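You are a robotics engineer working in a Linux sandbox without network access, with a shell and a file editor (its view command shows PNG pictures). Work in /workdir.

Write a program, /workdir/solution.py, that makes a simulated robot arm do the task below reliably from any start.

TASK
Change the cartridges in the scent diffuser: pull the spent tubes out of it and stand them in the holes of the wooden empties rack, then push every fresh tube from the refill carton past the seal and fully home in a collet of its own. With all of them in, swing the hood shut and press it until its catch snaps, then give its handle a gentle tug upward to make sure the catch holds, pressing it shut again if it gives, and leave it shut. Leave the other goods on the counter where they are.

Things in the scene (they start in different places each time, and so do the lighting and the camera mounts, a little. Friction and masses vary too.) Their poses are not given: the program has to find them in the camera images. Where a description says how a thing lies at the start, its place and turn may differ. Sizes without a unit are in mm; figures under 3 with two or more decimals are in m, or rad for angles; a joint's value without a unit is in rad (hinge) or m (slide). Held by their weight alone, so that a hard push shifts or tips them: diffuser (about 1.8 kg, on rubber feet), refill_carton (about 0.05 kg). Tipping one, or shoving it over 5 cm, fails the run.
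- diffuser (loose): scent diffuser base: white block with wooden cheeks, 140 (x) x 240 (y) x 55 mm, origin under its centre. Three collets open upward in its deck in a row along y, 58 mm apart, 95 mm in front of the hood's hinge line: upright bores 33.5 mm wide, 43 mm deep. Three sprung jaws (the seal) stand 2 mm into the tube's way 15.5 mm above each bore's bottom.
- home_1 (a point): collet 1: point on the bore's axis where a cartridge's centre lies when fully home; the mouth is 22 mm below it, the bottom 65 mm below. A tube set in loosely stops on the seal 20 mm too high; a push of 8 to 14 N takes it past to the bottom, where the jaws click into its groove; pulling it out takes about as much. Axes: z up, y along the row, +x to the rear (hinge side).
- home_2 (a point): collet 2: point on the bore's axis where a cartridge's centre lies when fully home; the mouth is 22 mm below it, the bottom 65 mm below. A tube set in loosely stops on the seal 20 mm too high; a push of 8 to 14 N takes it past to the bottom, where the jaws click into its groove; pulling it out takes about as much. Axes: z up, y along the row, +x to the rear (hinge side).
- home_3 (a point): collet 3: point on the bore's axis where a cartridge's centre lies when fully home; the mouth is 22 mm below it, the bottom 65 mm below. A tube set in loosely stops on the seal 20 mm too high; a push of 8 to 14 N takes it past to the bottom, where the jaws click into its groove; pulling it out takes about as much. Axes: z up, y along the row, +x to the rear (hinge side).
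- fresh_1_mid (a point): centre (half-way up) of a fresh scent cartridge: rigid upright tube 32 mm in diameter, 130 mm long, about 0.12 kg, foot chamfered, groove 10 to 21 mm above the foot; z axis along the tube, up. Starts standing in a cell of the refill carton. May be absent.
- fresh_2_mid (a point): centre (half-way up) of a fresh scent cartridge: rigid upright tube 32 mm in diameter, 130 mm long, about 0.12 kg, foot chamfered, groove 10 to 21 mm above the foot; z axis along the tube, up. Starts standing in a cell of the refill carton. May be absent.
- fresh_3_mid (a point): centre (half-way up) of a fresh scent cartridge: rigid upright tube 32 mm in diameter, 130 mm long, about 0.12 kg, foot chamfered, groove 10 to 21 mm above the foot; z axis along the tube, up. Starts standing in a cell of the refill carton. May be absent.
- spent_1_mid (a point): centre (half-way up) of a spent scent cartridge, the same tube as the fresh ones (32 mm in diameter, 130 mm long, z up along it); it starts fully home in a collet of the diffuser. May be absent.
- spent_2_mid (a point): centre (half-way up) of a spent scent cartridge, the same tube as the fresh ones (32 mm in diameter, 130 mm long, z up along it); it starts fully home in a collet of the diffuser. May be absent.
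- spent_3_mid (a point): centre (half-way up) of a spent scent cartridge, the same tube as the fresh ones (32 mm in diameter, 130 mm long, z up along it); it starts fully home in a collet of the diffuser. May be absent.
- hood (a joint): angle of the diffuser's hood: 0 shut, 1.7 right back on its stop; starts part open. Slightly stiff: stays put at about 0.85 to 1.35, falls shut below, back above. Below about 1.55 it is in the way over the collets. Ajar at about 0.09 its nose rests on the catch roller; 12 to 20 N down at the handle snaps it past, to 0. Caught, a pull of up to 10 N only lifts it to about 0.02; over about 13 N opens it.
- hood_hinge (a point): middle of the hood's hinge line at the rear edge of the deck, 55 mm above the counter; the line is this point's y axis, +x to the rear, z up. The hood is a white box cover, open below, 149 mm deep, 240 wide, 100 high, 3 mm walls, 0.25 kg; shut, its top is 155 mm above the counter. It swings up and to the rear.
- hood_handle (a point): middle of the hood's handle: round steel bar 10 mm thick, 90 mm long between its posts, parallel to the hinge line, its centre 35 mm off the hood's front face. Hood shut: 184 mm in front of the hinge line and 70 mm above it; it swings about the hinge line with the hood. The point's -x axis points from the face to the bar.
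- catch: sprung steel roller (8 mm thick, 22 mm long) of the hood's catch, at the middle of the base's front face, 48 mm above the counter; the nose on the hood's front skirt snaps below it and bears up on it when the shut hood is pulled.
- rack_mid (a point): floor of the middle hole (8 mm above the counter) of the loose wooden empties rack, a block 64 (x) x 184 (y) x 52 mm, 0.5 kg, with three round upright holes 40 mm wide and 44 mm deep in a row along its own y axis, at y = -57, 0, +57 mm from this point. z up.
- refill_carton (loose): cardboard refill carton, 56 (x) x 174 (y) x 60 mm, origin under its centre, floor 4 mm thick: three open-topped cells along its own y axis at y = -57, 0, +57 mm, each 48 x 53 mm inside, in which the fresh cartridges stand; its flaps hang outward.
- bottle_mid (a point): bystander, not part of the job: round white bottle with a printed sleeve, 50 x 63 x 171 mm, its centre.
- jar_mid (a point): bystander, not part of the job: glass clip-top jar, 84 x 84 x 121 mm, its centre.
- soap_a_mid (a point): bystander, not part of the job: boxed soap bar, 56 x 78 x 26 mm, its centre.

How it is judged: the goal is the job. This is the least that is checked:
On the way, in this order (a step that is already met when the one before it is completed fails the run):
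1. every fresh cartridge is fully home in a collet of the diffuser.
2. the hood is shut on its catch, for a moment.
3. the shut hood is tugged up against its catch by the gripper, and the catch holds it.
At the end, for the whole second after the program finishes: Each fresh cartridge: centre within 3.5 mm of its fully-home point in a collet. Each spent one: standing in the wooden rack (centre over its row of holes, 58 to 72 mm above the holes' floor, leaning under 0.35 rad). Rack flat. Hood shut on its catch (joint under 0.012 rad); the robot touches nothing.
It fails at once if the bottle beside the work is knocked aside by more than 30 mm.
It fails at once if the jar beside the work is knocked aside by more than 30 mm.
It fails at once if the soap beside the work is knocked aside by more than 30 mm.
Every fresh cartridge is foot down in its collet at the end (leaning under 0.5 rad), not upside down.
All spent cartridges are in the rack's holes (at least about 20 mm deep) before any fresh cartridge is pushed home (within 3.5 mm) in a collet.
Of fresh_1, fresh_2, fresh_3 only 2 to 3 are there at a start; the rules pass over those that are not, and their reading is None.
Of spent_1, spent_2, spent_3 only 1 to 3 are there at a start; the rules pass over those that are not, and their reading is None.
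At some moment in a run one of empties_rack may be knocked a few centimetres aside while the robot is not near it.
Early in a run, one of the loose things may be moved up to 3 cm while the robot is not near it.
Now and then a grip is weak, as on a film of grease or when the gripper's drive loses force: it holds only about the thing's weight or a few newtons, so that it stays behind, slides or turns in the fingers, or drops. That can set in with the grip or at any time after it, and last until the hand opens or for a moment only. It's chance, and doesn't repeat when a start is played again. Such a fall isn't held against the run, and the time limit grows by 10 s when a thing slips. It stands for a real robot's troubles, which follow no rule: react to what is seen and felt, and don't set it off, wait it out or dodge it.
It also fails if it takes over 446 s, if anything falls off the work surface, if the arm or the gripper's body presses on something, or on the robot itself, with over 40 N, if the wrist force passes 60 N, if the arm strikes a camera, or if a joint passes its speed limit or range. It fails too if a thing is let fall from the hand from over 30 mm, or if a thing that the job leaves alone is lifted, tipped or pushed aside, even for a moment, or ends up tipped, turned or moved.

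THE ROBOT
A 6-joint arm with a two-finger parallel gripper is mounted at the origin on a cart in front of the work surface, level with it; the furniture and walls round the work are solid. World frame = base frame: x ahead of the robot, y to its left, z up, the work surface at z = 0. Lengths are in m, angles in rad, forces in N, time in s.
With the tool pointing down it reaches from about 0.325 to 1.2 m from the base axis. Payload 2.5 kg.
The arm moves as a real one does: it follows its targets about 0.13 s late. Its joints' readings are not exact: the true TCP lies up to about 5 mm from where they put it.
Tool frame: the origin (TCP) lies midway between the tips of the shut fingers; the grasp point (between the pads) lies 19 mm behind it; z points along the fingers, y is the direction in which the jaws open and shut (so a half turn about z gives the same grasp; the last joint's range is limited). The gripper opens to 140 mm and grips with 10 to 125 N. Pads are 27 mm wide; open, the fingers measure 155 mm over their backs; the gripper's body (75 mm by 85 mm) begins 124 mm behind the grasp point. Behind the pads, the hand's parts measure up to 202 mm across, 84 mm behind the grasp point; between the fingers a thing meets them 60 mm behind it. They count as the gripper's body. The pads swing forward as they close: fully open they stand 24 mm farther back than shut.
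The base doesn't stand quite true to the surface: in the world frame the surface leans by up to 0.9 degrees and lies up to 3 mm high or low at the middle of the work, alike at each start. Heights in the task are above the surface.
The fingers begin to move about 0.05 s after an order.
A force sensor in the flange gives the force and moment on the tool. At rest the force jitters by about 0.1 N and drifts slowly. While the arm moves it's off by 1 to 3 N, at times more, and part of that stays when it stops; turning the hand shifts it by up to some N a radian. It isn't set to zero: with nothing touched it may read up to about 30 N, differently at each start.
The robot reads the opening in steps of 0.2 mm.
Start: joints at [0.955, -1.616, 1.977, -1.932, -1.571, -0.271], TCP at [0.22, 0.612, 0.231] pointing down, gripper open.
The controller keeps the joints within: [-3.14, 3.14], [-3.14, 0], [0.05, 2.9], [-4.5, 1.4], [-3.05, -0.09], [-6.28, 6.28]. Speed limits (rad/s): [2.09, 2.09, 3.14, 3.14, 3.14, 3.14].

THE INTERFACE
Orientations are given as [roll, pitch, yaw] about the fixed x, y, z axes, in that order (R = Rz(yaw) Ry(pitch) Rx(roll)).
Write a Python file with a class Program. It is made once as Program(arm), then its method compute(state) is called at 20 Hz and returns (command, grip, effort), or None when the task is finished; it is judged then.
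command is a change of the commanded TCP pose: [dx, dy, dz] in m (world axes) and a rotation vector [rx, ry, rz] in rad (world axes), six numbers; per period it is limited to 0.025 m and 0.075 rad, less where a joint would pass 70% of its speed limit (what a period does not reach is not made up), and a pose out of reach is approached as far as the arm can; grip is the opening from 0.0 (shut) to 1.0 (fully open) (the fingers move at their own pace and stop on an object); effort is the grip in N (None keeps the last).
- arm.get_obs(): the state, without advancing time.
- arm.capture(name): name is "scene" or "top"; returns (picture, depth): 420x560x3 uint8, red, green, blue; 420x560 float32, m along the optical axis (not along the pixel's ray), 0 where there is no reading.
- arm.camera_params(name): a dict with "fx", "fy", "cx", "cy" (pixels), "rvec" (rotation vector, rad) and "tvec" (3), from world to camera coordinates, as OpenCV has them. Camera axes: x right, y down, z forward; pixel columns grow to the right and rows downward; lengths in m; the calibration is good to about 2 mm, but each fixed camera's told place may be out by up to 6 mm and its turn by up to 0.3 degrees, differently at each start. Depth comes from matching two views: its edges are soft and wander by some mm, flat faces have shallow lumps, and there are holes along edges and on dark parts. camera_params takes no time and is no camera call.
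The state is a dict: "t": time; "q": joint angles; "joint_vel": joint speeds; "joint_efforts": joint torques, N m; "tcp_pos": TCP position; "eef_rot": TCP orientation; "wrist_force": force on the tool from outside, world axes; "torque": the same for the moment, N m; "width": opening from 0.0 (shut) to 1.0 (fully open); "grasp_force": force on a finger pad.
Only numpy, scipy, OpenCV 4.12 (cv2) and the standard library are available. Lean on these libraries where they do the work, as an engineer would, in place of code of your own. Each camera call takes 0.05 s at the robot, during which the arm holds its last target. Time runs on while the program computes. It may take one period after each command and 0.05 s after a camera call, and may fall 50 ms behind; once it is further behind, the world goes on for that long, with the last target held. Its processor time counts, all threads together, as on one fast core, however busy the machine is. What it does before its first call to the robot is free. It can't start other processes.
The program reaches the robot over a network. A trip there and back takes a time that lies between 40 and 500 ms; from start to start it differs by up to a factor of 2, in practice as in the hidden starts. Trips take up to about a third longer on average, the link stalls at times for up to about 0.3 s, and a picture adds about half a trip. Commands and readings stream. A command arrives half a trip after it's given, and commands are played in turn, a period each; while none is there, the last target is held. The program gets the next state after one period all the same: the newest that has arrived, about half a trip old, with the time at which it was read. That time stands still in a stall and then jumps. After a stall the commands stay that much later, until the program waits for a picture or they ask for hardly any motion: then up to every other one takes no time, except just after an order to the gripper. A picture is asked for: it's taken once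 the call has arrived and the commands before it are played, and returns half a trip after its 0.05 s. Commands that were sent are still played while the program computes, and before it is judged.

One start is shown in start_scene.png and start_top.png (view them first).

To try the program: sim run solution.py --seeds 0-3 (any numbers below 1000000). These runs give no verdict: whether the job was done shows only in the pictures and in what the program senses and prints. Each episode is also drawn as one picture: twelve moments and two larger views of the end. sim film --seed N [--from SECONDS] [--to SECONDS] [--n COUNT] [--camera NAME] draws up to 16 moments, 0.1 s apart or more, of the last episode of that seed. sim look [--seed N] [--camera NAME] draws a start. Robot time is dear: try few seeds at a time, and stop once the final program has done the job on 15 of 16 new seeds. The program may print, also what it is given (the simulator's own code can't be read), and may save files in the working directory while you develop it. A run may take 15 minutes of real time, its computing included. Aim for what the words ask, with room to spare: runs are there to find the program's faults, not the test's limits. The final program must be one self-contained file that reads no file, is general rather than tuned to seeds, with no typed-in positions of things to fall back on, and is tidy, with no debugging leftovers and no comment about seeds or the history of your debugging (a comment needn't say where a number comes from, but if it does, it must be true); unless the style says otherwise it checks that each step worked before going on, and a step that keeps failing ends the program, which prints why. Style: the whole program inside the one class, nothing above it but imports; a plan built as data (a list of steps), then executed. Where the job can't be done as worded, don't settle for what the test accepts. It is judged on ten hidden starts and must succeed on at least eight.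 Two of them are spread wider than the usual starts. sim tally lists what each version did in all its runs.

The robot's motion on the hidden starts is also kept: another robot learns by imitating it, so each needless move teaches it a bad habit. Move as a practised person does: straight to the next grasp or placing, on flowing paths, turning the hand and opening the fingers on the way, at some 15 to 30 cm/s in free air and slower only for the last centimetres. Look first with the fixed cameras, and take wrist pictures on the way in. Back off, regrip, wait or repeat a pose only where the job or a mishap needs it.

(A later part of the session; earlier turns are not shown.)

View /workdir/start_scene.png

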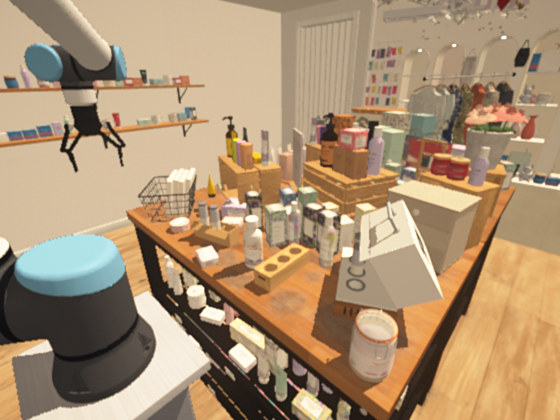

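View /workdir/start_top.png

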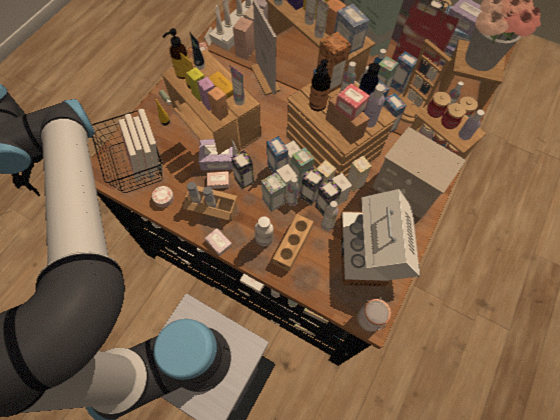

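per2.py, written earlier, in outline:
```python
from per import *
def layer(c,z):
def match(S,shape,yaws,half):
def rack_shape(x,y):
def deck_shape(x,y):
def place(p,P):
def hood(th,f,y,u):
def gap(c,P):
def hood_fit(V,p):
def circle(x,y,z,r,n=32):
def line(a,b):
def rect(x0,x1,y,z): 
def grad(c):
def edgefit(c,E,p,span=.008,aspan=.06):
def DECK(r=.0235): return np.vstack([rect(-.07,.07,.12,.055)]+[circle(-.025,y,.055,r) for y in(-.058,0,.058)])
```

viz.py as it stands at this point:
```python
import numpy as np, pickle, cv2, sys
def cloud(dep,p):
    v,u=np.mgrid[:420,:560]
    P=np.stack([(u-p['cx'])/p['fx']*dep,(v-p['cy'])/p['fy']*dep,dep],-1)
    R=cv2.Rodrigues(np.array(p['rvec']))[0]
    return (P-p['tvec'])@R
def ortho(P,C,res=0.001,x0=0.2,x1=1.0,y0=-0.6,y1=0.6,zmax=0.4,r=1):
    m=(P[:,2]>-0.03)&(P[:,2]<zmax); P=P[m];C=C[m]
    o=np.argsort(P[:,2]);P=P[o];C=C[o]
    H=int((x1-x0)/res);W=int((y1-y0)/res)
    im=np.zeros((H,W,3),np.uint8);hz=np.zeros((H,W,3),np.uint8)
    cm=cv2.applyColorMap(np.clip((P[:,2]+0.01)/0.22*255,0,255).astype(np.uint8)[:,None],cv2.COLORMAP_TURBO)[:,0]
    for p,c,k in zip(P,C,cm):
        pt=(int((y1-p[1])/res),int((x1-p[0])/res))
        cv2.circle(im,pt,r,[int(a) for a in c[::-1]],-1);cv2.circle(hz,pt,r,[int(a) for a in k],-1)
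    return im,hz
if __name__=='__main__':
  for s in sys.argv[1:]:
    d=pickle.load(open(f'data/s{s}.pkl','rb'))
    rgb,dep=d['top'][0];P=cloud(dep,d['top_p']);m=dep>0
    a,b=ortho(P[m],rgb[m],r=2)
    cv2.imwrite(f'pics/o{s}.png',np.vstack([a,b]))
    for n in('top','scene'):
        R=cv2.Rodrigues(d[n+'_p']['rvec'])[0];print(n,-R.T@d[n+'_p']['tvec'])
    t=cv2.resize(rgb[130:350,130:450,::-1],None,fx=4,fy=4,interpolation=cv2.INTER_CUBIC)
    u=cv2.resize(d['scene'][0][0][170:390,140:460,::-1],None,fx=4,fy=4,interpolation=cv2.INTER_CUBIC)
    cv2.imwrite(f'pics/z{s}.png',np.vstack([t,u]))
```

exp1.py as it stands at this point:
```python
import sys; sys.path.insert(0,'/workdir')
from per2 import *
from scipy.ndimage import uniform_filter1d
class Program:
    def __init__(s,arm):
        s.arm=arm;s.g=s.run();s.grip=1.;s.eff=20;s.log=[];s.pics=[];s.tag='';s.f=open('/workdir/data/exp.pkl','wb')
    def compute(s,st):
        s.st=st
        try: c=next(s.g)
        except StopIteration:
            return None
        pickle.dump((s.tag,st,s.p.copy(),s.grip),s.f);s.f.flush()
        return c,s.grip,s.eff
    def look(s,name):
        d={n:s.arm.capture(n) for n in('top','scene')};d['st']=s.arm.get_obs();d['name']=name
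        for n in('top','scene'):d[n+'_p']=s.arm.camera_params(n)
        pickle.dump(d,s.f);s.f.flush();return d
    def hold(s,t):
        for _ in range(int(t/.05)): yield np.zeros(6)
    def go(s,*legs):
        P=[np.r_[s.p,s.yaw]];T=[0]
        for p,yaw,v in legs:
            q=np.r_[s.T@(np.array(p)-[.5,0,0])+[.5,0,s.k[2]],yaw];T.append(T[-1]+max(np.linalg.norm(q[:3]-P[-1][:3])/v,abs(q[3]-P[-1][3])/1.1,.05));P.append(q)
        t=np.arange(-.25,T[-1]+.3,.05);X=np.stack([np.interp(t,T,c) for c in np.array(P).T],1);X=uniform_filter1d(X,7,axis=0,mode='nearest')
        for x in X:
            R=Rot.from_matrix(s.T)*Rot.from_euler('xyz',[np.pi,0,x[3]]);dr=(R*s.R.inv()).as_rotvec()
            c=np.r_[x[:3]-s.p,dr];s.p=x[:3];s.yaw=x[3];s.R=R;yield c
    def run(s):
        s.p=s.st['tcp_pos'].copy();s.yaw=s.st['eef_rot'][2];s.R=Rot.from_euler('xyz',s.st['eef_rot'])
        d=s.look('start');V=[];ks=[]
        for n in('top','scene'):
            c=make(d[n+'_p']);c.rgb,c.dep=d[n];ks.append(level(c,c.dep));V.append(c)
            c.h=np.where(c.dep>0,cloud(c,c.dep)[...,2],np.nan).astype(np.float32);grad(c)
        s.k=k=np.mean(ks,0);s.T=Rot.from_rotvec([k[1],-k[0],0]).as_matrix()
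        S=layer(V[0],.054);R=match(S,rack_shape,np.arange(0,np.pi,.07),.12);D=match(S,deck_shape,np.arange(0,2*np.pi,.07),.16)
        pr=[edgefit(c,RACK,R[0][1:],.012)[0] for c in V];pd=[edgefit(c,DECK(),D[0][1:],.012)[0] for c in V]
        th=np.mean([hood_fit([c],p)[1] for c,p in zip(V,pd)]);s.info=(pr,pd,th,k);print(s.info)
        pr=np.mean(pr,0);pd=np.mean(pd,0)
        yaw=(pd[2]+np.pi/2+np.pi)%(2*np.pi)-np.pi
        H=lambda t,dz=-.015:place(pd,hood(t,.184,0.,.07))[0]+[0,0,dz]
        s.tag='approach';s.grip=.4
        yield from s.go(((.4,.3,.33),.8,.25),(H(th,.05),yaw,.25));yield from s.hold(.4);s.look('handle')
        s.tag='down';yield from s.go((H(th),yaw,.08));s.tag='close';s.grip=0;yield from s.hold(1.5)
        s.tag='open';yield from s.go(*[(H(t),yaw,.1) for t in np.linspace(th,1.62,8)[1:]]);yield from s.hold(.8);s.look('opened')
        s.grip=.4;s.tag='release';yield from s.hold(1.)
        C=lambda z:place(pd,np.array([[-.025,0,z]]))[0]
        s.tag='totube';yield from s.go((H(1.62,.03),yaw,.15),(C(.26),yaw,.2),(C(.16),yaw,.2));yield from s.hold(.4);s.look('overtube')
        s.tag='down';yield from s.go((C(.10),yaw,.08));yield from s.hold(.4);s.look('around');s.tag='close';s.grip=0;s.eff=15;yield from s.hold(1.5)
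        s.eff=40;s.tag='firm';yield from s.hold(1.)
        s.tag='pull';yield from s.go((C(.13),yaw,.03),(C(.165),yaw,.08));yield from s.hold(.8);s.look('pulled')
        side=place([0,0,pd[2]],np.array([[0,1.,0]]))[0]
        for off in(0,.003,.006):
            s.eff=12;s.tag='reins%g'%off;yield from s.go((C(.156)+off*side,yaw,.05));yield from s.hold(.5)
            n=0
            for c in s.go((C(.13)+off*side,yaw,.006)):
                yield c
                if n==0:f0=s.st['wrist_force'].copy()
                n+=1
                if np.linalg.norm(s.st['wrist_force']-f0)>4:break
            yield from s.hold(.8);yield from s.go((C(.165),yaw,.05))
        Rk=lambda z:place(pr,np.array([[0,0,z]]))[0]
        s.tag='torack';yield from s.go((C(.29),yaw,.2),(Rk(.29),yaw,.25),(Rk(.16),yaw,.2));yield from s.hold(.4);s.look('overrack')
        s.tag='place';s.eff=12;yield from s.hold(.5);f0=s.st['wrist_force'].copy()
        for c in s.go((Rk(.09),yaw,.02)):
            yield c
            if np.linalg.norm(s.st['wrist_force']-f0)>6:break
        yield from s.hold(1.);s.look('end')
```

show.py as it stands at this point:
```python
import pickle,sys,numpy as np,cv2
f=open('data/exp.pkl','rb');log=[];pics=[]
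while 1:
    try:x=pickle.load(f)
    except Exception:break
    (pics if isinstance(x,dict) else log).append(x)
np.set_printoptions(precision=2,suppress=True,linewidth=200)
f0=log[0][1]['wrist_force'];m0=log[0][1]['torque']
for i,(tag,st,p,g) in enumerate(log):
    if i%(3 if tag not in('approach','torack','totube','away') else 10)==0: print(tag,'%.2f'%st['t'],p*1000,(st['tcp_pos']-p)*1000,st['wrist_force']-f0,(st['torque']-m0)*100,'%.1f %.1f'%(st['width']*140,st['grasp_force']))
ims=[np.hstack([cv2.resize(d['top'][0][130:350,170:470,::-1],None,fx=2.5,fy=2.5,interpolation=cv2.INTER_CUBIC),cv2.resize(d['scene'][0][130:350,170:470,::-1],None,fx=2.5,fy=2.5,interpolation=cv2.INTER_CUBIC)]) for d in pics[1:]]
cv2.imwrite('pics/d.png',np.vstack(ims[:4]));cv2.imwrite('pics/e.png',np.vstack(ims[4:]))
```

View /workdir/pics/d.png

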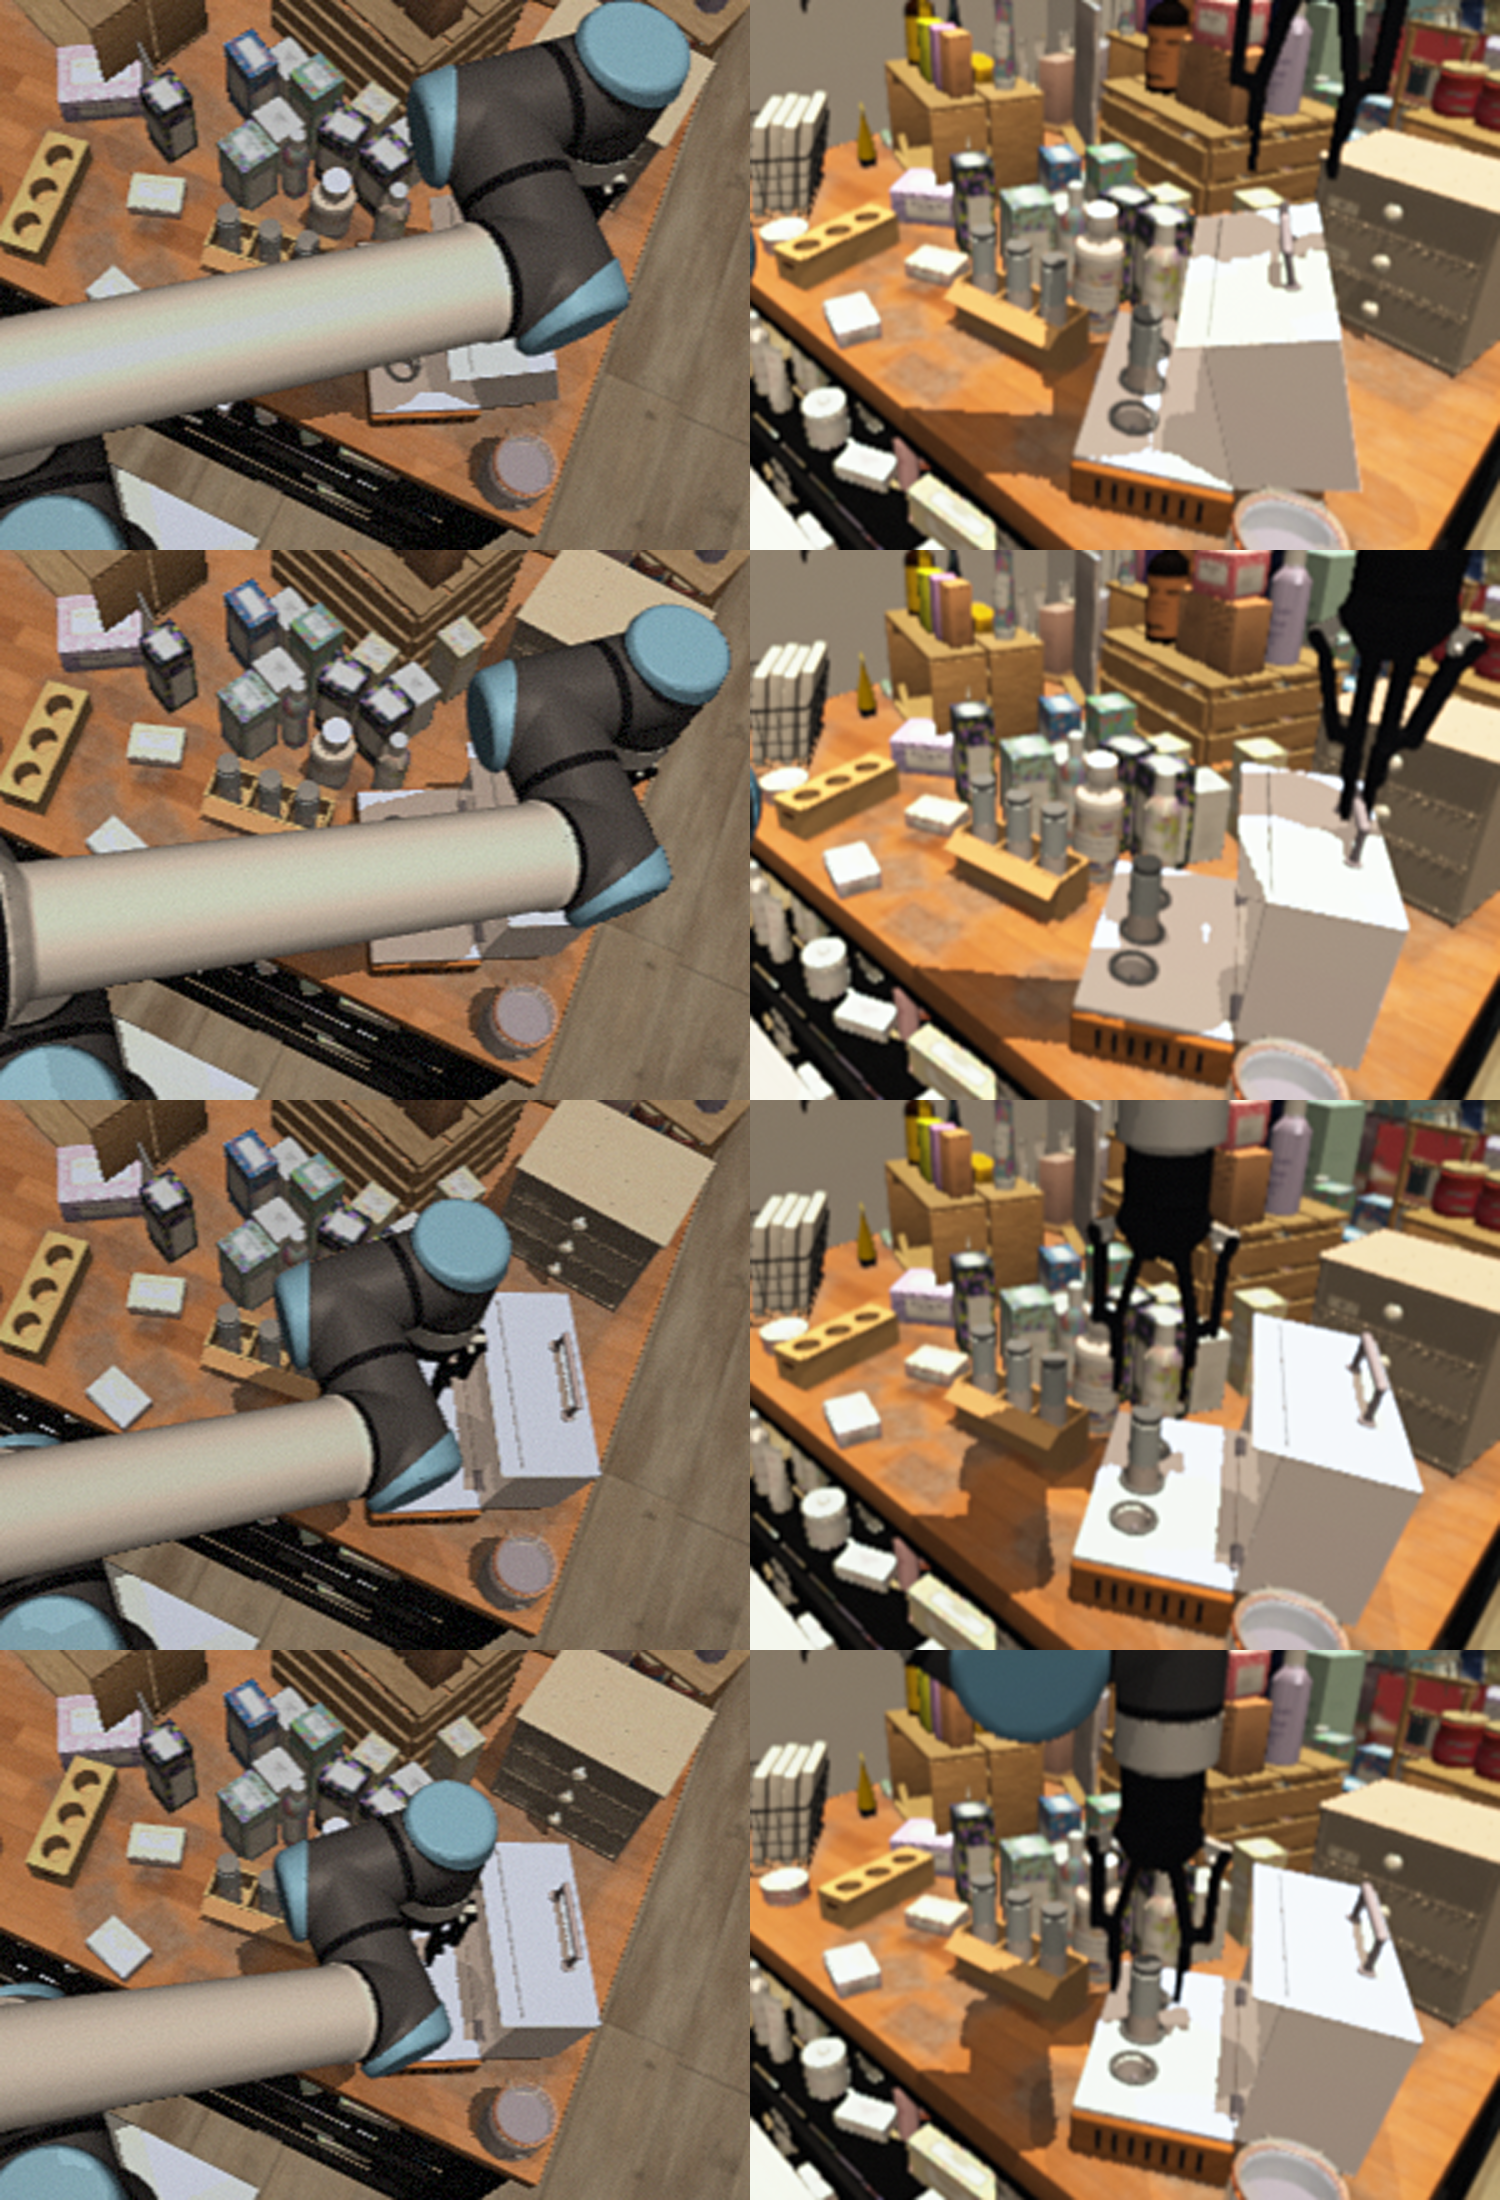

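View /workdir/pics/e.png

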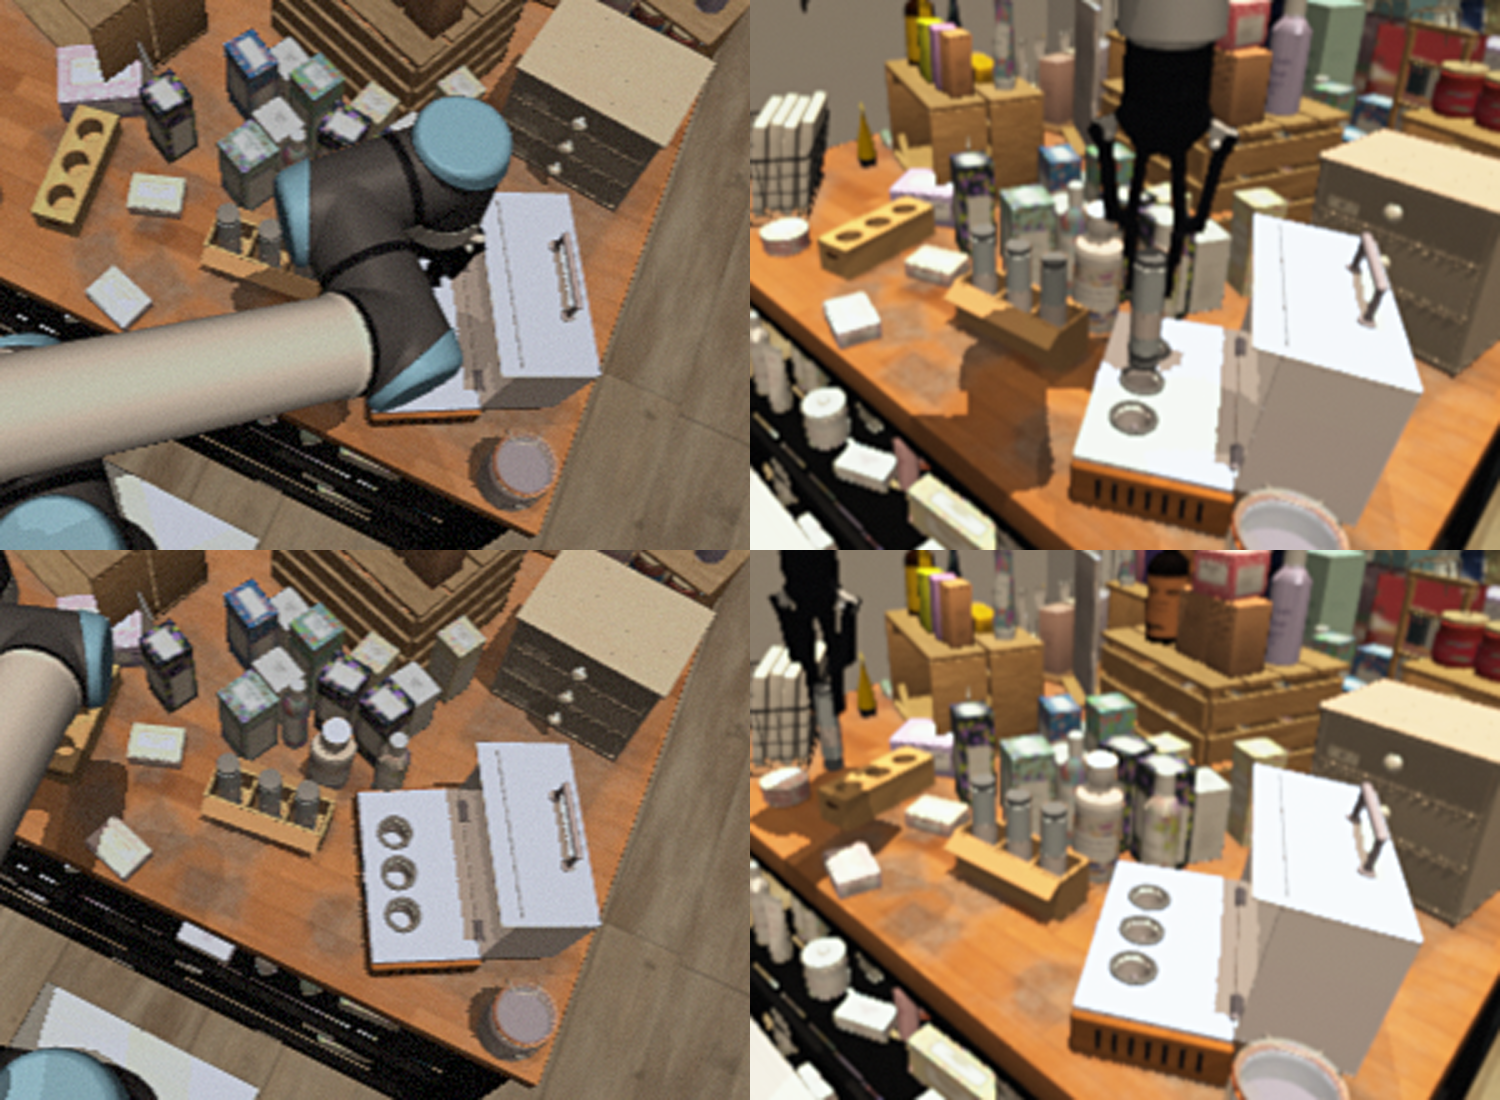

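```bash
cd /workdir; cat > an.py <<'E'
from per2 import *
np.set_printoptions(precision=1,suppress=True,linewidth=200)
def tubefit(c,xy,z0,z1):
    s=xy-c.eye[:2];s/=np.linalg.norm(s);l=np.array([-s[1],s[0]])
    zs=np.linspace(z0,z1,20);offs=np.arange(-.012,.012,.0003)
    P=np.zeros((len(offs),2,20,3));P[...,:2]=xy+(offs[:,None,None,None]+np.array([-.016,.016])[:,None,None])*l;P[...,2]=zs
    uv=(proj(c,P.reshape(len(offs),-1,3))[0]*3+1).astype(np.float32)
    t=proj(c,np.r_[xy,z1])[0]-proj(c,np.r_[xy,z0])[0];t/=np.linalg.norm(t)
    gx,gy=[cv2.remap(g,uv,None,cv2.INTER_LINEAR) for g in c.g];m=np.linalg.norm(gx*t[1]-gy*t[0],axis=-1);sc=(m/(m+2)).mean(1)
    o=offs[sc.argmax()]
    C=cloud(c,c.dep)[c.dep>0];a=(C[:,:2]-xy)@s;b=(C[:,:2]-xy)@l-o
    k=(abs(b)<.008)&(abs(a+.015)<.02)&(C[:,2]>z0)&(C[:,2]<z1)
    k2=(abs(b)<.03)&(abs(a+.01)<.02)&(C[:,2]>z0)&(C[:,2]<z1)
    return np.array([o,np.median(a[k]+np.sqrt(.016**2-b[k]**2)),o+b[k2].mean(),k.sum()/1000,sc.max()/100])*1000
if __name__=='__main__':
  for s in range(12):
    V=load(s);[grad(c) for c in V];top,sc=V
    S=layer(top,.054)
    R=match(S,rack_shape,np.arange(0,np.pi,.07),.12);D=match(S,deck_shape,np.arange(0,2*np.pi,.07),.16)
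    pr=[edgefit(c,RACK,R[0][1:],.016)[0] for c in V];pd=[edgefit(c,DECK(),D[0][1:],.016)[0] for c in V]
    A=[complex(*p[:2]) for p in(pr[0],pd[0])];B=[complex(*p[:2]) for p in(pr[1],pd[1])];k=(B[1]-B[0])/(A[1]-A[0])
    T=layer(top,.133);n=12;X,Y=np.mgrid[-n:n+1,-n:n+1]*RES;r=np.hypot(X,Y)
    a=r<.011;b=(r>.022)&(r<.034)
    f=cv2.filter2D(T,-1,(.5*a/a.sum()-.5*b/b.sum()).astype(np.float32))
    print(s,'scale,rot',(abs(k)-1)*1000,np.angle(k)*1000)
    d=pickle.load(open(f'data/s{s}.pkl','rb'));dep0=sc.dep
    for i,j in np.argwhere((f==ndimage.maximum_filter(f,11))&(f>.68)):
        if GX[i,j]>.55 and GY[i,j]>-.2: continue
        sp=GY[i,j]<-.17
        p,q,_=edgefit(top,circle(0,0,.142 if sp else .134,.016),[GX[i,j],GY[i,j],0],.008,0)
        z=B[0]+(complex(*p[:2])-A[0])*k;xy=np.array([z.real,z.imag])
        if sp:
            C=place(pd[1],np.array([[-.025,y,0] for y in(-.058,0,.058)]))[:,:2];c=C[np.linalg.norm(C-xy,axis=1).argmin()];e=(xy-c)*1000;xy=c
        else:e=''
        sc.dep=dep0;r0=tubefit(sc,xy,.08,.122);sc.dep=d['scene'][1][1];r1=tubefit(sc,xy,.08,.122)
        print('   ','spent' if sp else 'fresh',xy*1000,(p[:2]-[GX[i,j],GY[i,j]])*1000,r0,r1[1].round(1),e)
E
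python3 an.py 2>&1 | grep -v -i warn
python3 - <<'E'
import pickle,numpy as np,cv2
f=open('/workdir/data/exp5.pkl','rb');pics=[]
while 1:
    try:x=pickle.load(f)
    except Exception:break
    if isinstance(x,dict):pics.append(x)
R=[]
for d,sl in((pics[3],np.s_[90:310,280:390]),(pics[5],np.s_[90:310,280:390]),(pics[6],np.s_[90:310,150:260])):
    rgb,dep=d['scene'];c=cv2.applyColorMap(np.clip((dep-.5)/.7*255,0,255).astype(np.uint8),cv2.COLORMAP_TURBO);c[dep==0]=0
    R+=[cv2.resize(a[sl],None,fx=3,fy=3,interpolation=cv2.INTER_NEAREST) for a in(rgb[...,::-1],c)]
cv2.imwrite('/workdir/pics/d.png',np.hstack(R))
E
```

View /workdir/pics/d.png

```text
0 scale,rot 5.334481065395469 2.9468372764019475
    fresh [436.9 244.7] [1.8 1.5] [-0.   5.2 -3.8 50.   3.8] 4.9 
    fresh [447.1 191.2] [-0.2 -0.8] [-1.2  4.3 -5.3 48.   3.9] 4.5 
    fresh [455.3 133.4] [1.8 1.8] [-1.5  5.5  0.5 53.   4. ] 5.4 
    spent [ 494.5 -327.1] [-6.8  3. ] [ -1.8   0.5  -0.6 108.    4.4] 0.7 [-1.1  0.5]
    spent [ 604.3 -289.6] [-0.5  0.2] [-1.5 -0.8 -1.3 83.   4. ] 0.1 [-2.2 -0.3]
1 scale,rot 13.47695884006872 -7.823300822939739
    fresh [537.8 -92.7] [ 4.8 -2.5] [-0.3  0.3  1.1 70.   5. ] 0.1 
    fresh [560.  -40.2] [8.2 4.5] [ 8.7  2.4  1.6 44.   3.5] 1.6 
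2 scale,rot -4.146797502591393 3.9397878210012722
    fresh [419.6 -88.4] [4.  0.8] [-0.9 -0.7  0.7 77.   3.4] -0.7 
    fresh [419.6 -88.4] [ 4.  -2.3] [-0.9 -0.7  0.7 77.   3.4] -0.7 
    fresh [439.3 -36. ] [0.  5.2] [12.   3.9  3.4 21.   2.5] 11.1 
    fresh [462.2  15.3] [ 5.2 -0.3] [-0.3 -2.5  2.2 40.   2.9] -2.6 
    spent [ 501.1 -333.7] [ 5.8 -1.5] [ -2.4   0.4  -0.5 102.    4.8] 0.6 [1.8 1.4]
    spent [ 615.4 -314. ] [ 1.5 -2. ] [-1.8  2.7 10.1  2.   2.5] 0.6 [-3.3 -0.4]
3 scale,rot -4.070407816677113 5.270537574208076
    fresh [444.6 327.2] [5.5 5.3] [-1.2  2.1 -1.1 41.   5. ] 2.8 
    fresh [466.5 273. ] [ 6.3 -1.2] [-3.3  1.8 -5.1 44.   5. ] 2.7 
    fresh [488.4 223.8] [1.  3.3] [-0.9 -0.6 -1.4 48.   5. ] -0.6 
4 scale,rot -11.051898190379328 13.421808965347514
    fresh [438.5 347.2] [7.5 2.5] [ 0.3  4.9  0.7 46.   4.7] 5.5 
    spent [ 457.4 -300.3] [ 3.8 -3.5] [ -1.8   1.   -1.6 100.    3.9] 1.4 [-2.1  0.9]
    fresh [445.6 237. ] [1.3 5. ] [-0.9  2.5 -0.4 51.   4.6] 3.3 
    spent [ 491.9 -253.7] [-3.5 -0.5] [-1.8 -1.   0.8 90.   3.2] -0.9 [-2.8 -0.8]
    spent [ 526.3 -207. ] [ 3.2 -3. ] [-2.4 -0.3  1.1 71.   3.7] -0.7 [-1.5 -2. ]
5 scale,rot 2.579018676032163 8.755575013127674
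    spent [ 479.1 -205.5] [6.  1.5] [-1.5  0.  -1.2 93.   5.9] 0.0 [0.7 0.5]
    fresh [495.8  -4.4] [8.7 3.5] [ 0.3  1.3 -2.8 61.   3.8] 0.2 
    fresh [493.8  54.5] [7.3 2.3] [ 3.9  0.8  0.1 55.   4.6] 0.5 
    fresh [504.  -56.9] [ 7.5 -1. ] [ 0.9 -1.7  1.4 62.   3.8] -2.2 
6 scale,rot -1.6366519256852952 11.14874441702808
    fresh [508.6 125.7] [10.2  3.3] [-2.1  1.1 -2.7 49.   4.1] 1.6 
    fresh [506.8 244.3] [0.8 2. ] [ 4.8  2.6 -2.5 39.   3.4] 2.5 
7 scale,rot 3.618496911774738 0.2747863389812047
    fresh [442.2 111.8] [4.8 1.8] [ 0.3 -1.  -2.4 53.   5.3] -0.0 
    fresh [478.9  64.1] [2.3 2.3] [-0.6 -1.2 -2.2 55.   4.5] -2.1 
    spent [ 486.9 -344.9] [6.5 0.3] [ -1.2  -2.6  -1.5 111.    3. ] -2.7 [2.4 3.5]
    fresh [505.8  13.7] [8. 3.] [-0.  -4.2 -2.9 59.   4.5] -4.3 
    spent [ 578.5 -273.7] [ 8.8 -2.7] [-3.9 -7.2  1.9 20.   4.4] -7.0 [ 3.4 -1.4]
8 scale,rot -1.3398491683234148 1.937562461580726
    fresh [443.1 271.5] [6.5 1.7] [-0.9  1.7 -2.7 49.   4.6] 2.2 
    fresh [459.6 224.3] [2.  5.5] [-2.1  0.2 -1.8 50.   4. ] 1.0 
9 scale,rot -5.623603525390819 3.4790149350398676
    fresh [440.2 328.7] [3.7 3.5] [ 1.8  3.9  1.7 47.   4.8] 3.4 
    fresh [448.2 268.5] [2.5 3. ] [-0.3  4.   0.8 48.   4.8] 4.7 
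10 scale,rot -5.40930696790809 1.9202024618017224
    fresh [445.  301.2] [-0.2 -2.5] [-0.6  6.1 -2.1 44.   3.7] 5.5 
    fresh [456.4 195.8] [ 2.  -0.5] [-0.3  3.8  1.9 54.   3.4] 6.0 
    fresh [450.6 245.5] [-3.8 -4.5] [ 5.7  8.8 -2.1 43.   3.3] 6.9 
    spent [ 494.5 -265.1] [-1.2 -2. ] [-0.   0.1 -1.3 95.   3. ] 0.2 [-1.6  0. ]
11 scale,rot -3.5727914608183475 -7.304008064123669
    fresh [500.9 161.9] [6.7 0.3] [-1.5 -1.2  1.5 50.   4. ] -0.1 
    fresh [499.  269.8] [4.  0.5] [ 2.4 -1.4  3.1 43.   4.6] -1.8
```

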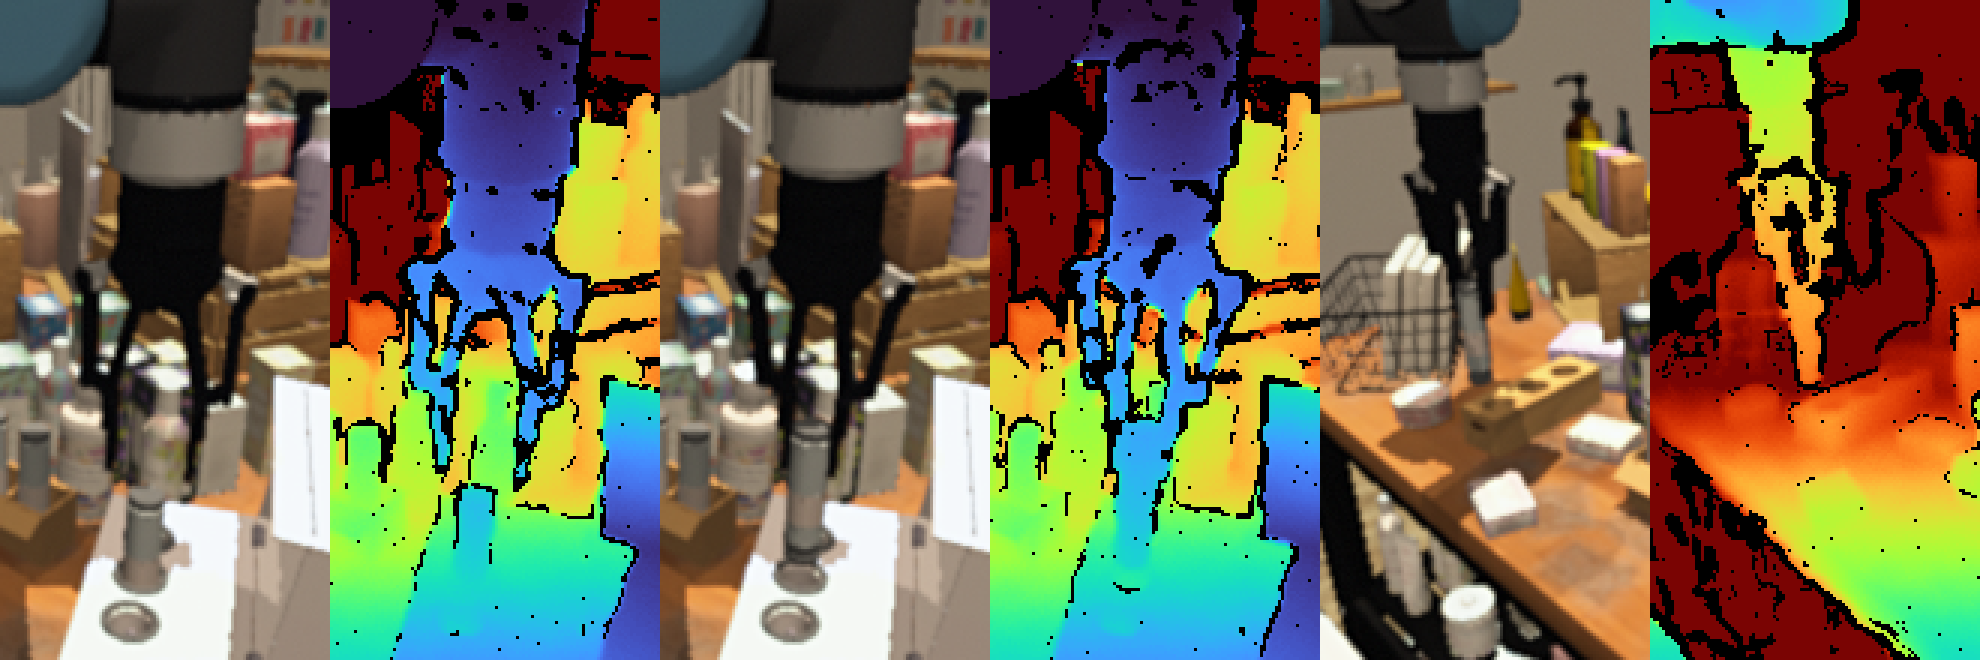

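```bash
cd /workdir; python3 - <<'E'
s=open('exp1.py').read()
i=s.index("        s.tag='down';yield from s.go((C(.10)")
s=s[:i]+'''        side=place([0,0,pd[2]],np.array([[0,1.,0]]))[0];jaw=place([0,0,pd[2]],np.array([[1.,0,0]]))[0]
        s.eff=10
        for k,off in enumerate((.0035*side,-.004*side,.004*jaw,-.005*jaw)):
            s.tag='down';yield from s.go((C(.10),yaw,.08));s.tag='close';s.grip=0;yield from s.hold(.6)
            s.tag='pull%d'%k;yield from s.go((C(.11),yaw,.03),(C(.16),yaw,.08),(C(.16)+off,yaw,.03));yield from s.hold(.3);s.look('ins')
            s.tag='ins%d'%k;yield from s.go((C(.15)+off,yaw,.05),(C(.094)+off,yaw,.025));yield from s.hold(.7)
            s.tag='fix%d'%k;yield from s.go((C(.097),yaw,.01));yield from s.hold(.3)
            s.grip=.4;yield from s.hold(.4);s.look('after')
        s.tag='totube';yield from s.go((C(.26),yaw,.2),(H(1.7,.04),yaw,.2),(H(1.7),yaw,.1));s.grip=0;s.eff=15;yield from s.hold(.5)
        s.tag='shut';yield from s.go(*[(H(t),yaw,.12) for t in np.linspace(1.7,.16,25)[1:]]);yield from s.hold(.7);s.look('ajar')
        s.tag='press';yield from s.go(*[(H(t),yaw,.01) for t in np.linspace(.16,-.02,5)[1:]]);yield from s.hold(.7);s.look('shut')
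        s.tag='tug';yield from s.go(*[(H(t),yaw,.004) for t in np.linspace(-.02,.07,5)[1:]]);yield from s.hold(.7)
'''
s=s.replace("s.eff=20","s.eff=10")
open('exp2.py','w').write(s)
open('show.py','w').write('''
import pickle,sys,numpy as np,cv2
def rd(fn):
    f=open(fn,'rb');log=[];pics=[]
    while 1:
        try:x=pickle.load(f)
        except Exception:break
        (pics if isinstance(x,dict) else log).append(x)
    return log,pics
def plot(log,t0,t1,fn,W=1900):
    L=[l for l in log if t0<=l[1]['t']<=t1];t=np.array([l[1]['t'] for l in L]);X=((t-t0)/(t1-t0)*W).astype(int)
    im=np.full((1000,W,3),255,np.uint8);F=np.array([l[1]['wrist_force'] for l in L]);F=F-np.median(F,0)
    for f in range(-20,50,5): cv2.line(im,(0,450-f*10),(W,450-f*10),(220,)*3);cv2.putText(im,str(f),(0,450-f*10),0,.4,(0,0,0))
    for z in range(60,280,20): y=int(1000-(z-60)*1.6);cv2.line(im,(0,y),(W,y),(220,)*3);cv2.putText(im,str(z),(0,y),0,.4,(0,0,0))
    for s in range(int(t0)+1,int(t1)+1): x=int((s-t0)/(t1-t0)*W);cv2.line(im,(x,0),(x,1000),(235,)*3);cv2.putText(im,str(s),(x,995),0,.35,(0,0,0))
    def P(y,c): cv2.polylines(im,[np.c_[X,y].astype(np.int32)],False,c,1,cv2.LINE_AA)
    for k,c in enumerate(((0,0,255),(0,160,0),(255,0,0))):P(450-F[:,k]*10,c)
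    P(1000-(np.array([l[1]['tcp_pos'][2] for l in L])*1000-60)*1.6,(0,0,0));P(1000-np.array([l[1]['width'] for l in L])*140*1.6,(200,0,200))
    for i,l in enumerate(L):
        if i==0 or l[0]!=L[i-1][0]:cv2.putText(im,l[0],(X[i],15+15*(i%5)),0,.45,(0,0,0))
    cv2.imwrite(fn,im)
if __name__=='__main__':
    log,pics=rd(sys.argv[1]);plot(log,float(sys.argv[2]),min(float(sys.argv[3]),log[-1][1]['t']),sys.argv[4] if len(sys.argv)>4 else 'pics/d.png')
''')
E
sim run exp2.py --seeds 5; cp data/exp.pkl data/exp5b.pkl; python3 show.py data/exp.pkl 18 65;  python3 show.py data/exp.pkl 62 100 pics/e.png
```

View /workdir/pics/d.png

View /workdir/pics/e.png

```text
seed 5: stopped at 51.23 s: the force at the wrist passed 60 N (51.23 s, 0.6 s of it while the program computed)
  peaks (forces smoothed over 0.04 s; joint_speed as a share of its limit): {'wrist_N': 62.94, 'joint_speed': 0.27}
  printed:
    ([array([0.438625, 0.32575 , 1.69875 ]), array([0.439375, 0.329875, 1.71    ])], [array([ 0.48625 , -0.23    ,  5.204375]), array([ 0.49075 , -0.227375,  5.21    ])], np.float64(1.2850000000000001), array([-0.00462186,  0.01323488, -0.00439252]))
seed 5 drawn, picture: /workdir/pics/film_16_5.png
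1 run
numpy/_core/fromnumeric.py:3860: RuntimeWarning: Mean of empty slice.
  return _methods._mean(a, axis=axis, dtype=dtype,
numpy/_core/_methods.py:144: RuntimeWarning: invalid value encountered in scalar divide
  ret = ret.dtype.type(ret / rcount)
Traceback (most recent call last):
  File "/workdir/show.py", line 23, in <module>
    log,pics=rd(sys.argv[1]);plot(log,float(sys.argv[2]),min(float(sys.argv[3]),log[-1][1]['t']),sys.argv[4] if len(sys.argv)>4 else 'pics/d.png')
                             ~~~~^^^^^^^^^^^^^^^^^^^^^^^^^^^^^^^^^^^^^^^^^^^^^^^^^^^^^^^^^^^^^^^^^^^^^^^^^^^^^^^^^^^^^^^^^^^^^^^^^^^^^^^^^^^^^^^^^
  File "/workdir/show.py", line 17, in plot
    for k,c in enumerate(((0,0,255),(0,160,0),(255,0,0))):P(450-F[:,k]*10,c)
                                                                ~^^^^^
IndexError: too many indices for array: array is 1-dimensional, but 2 were indexed
```

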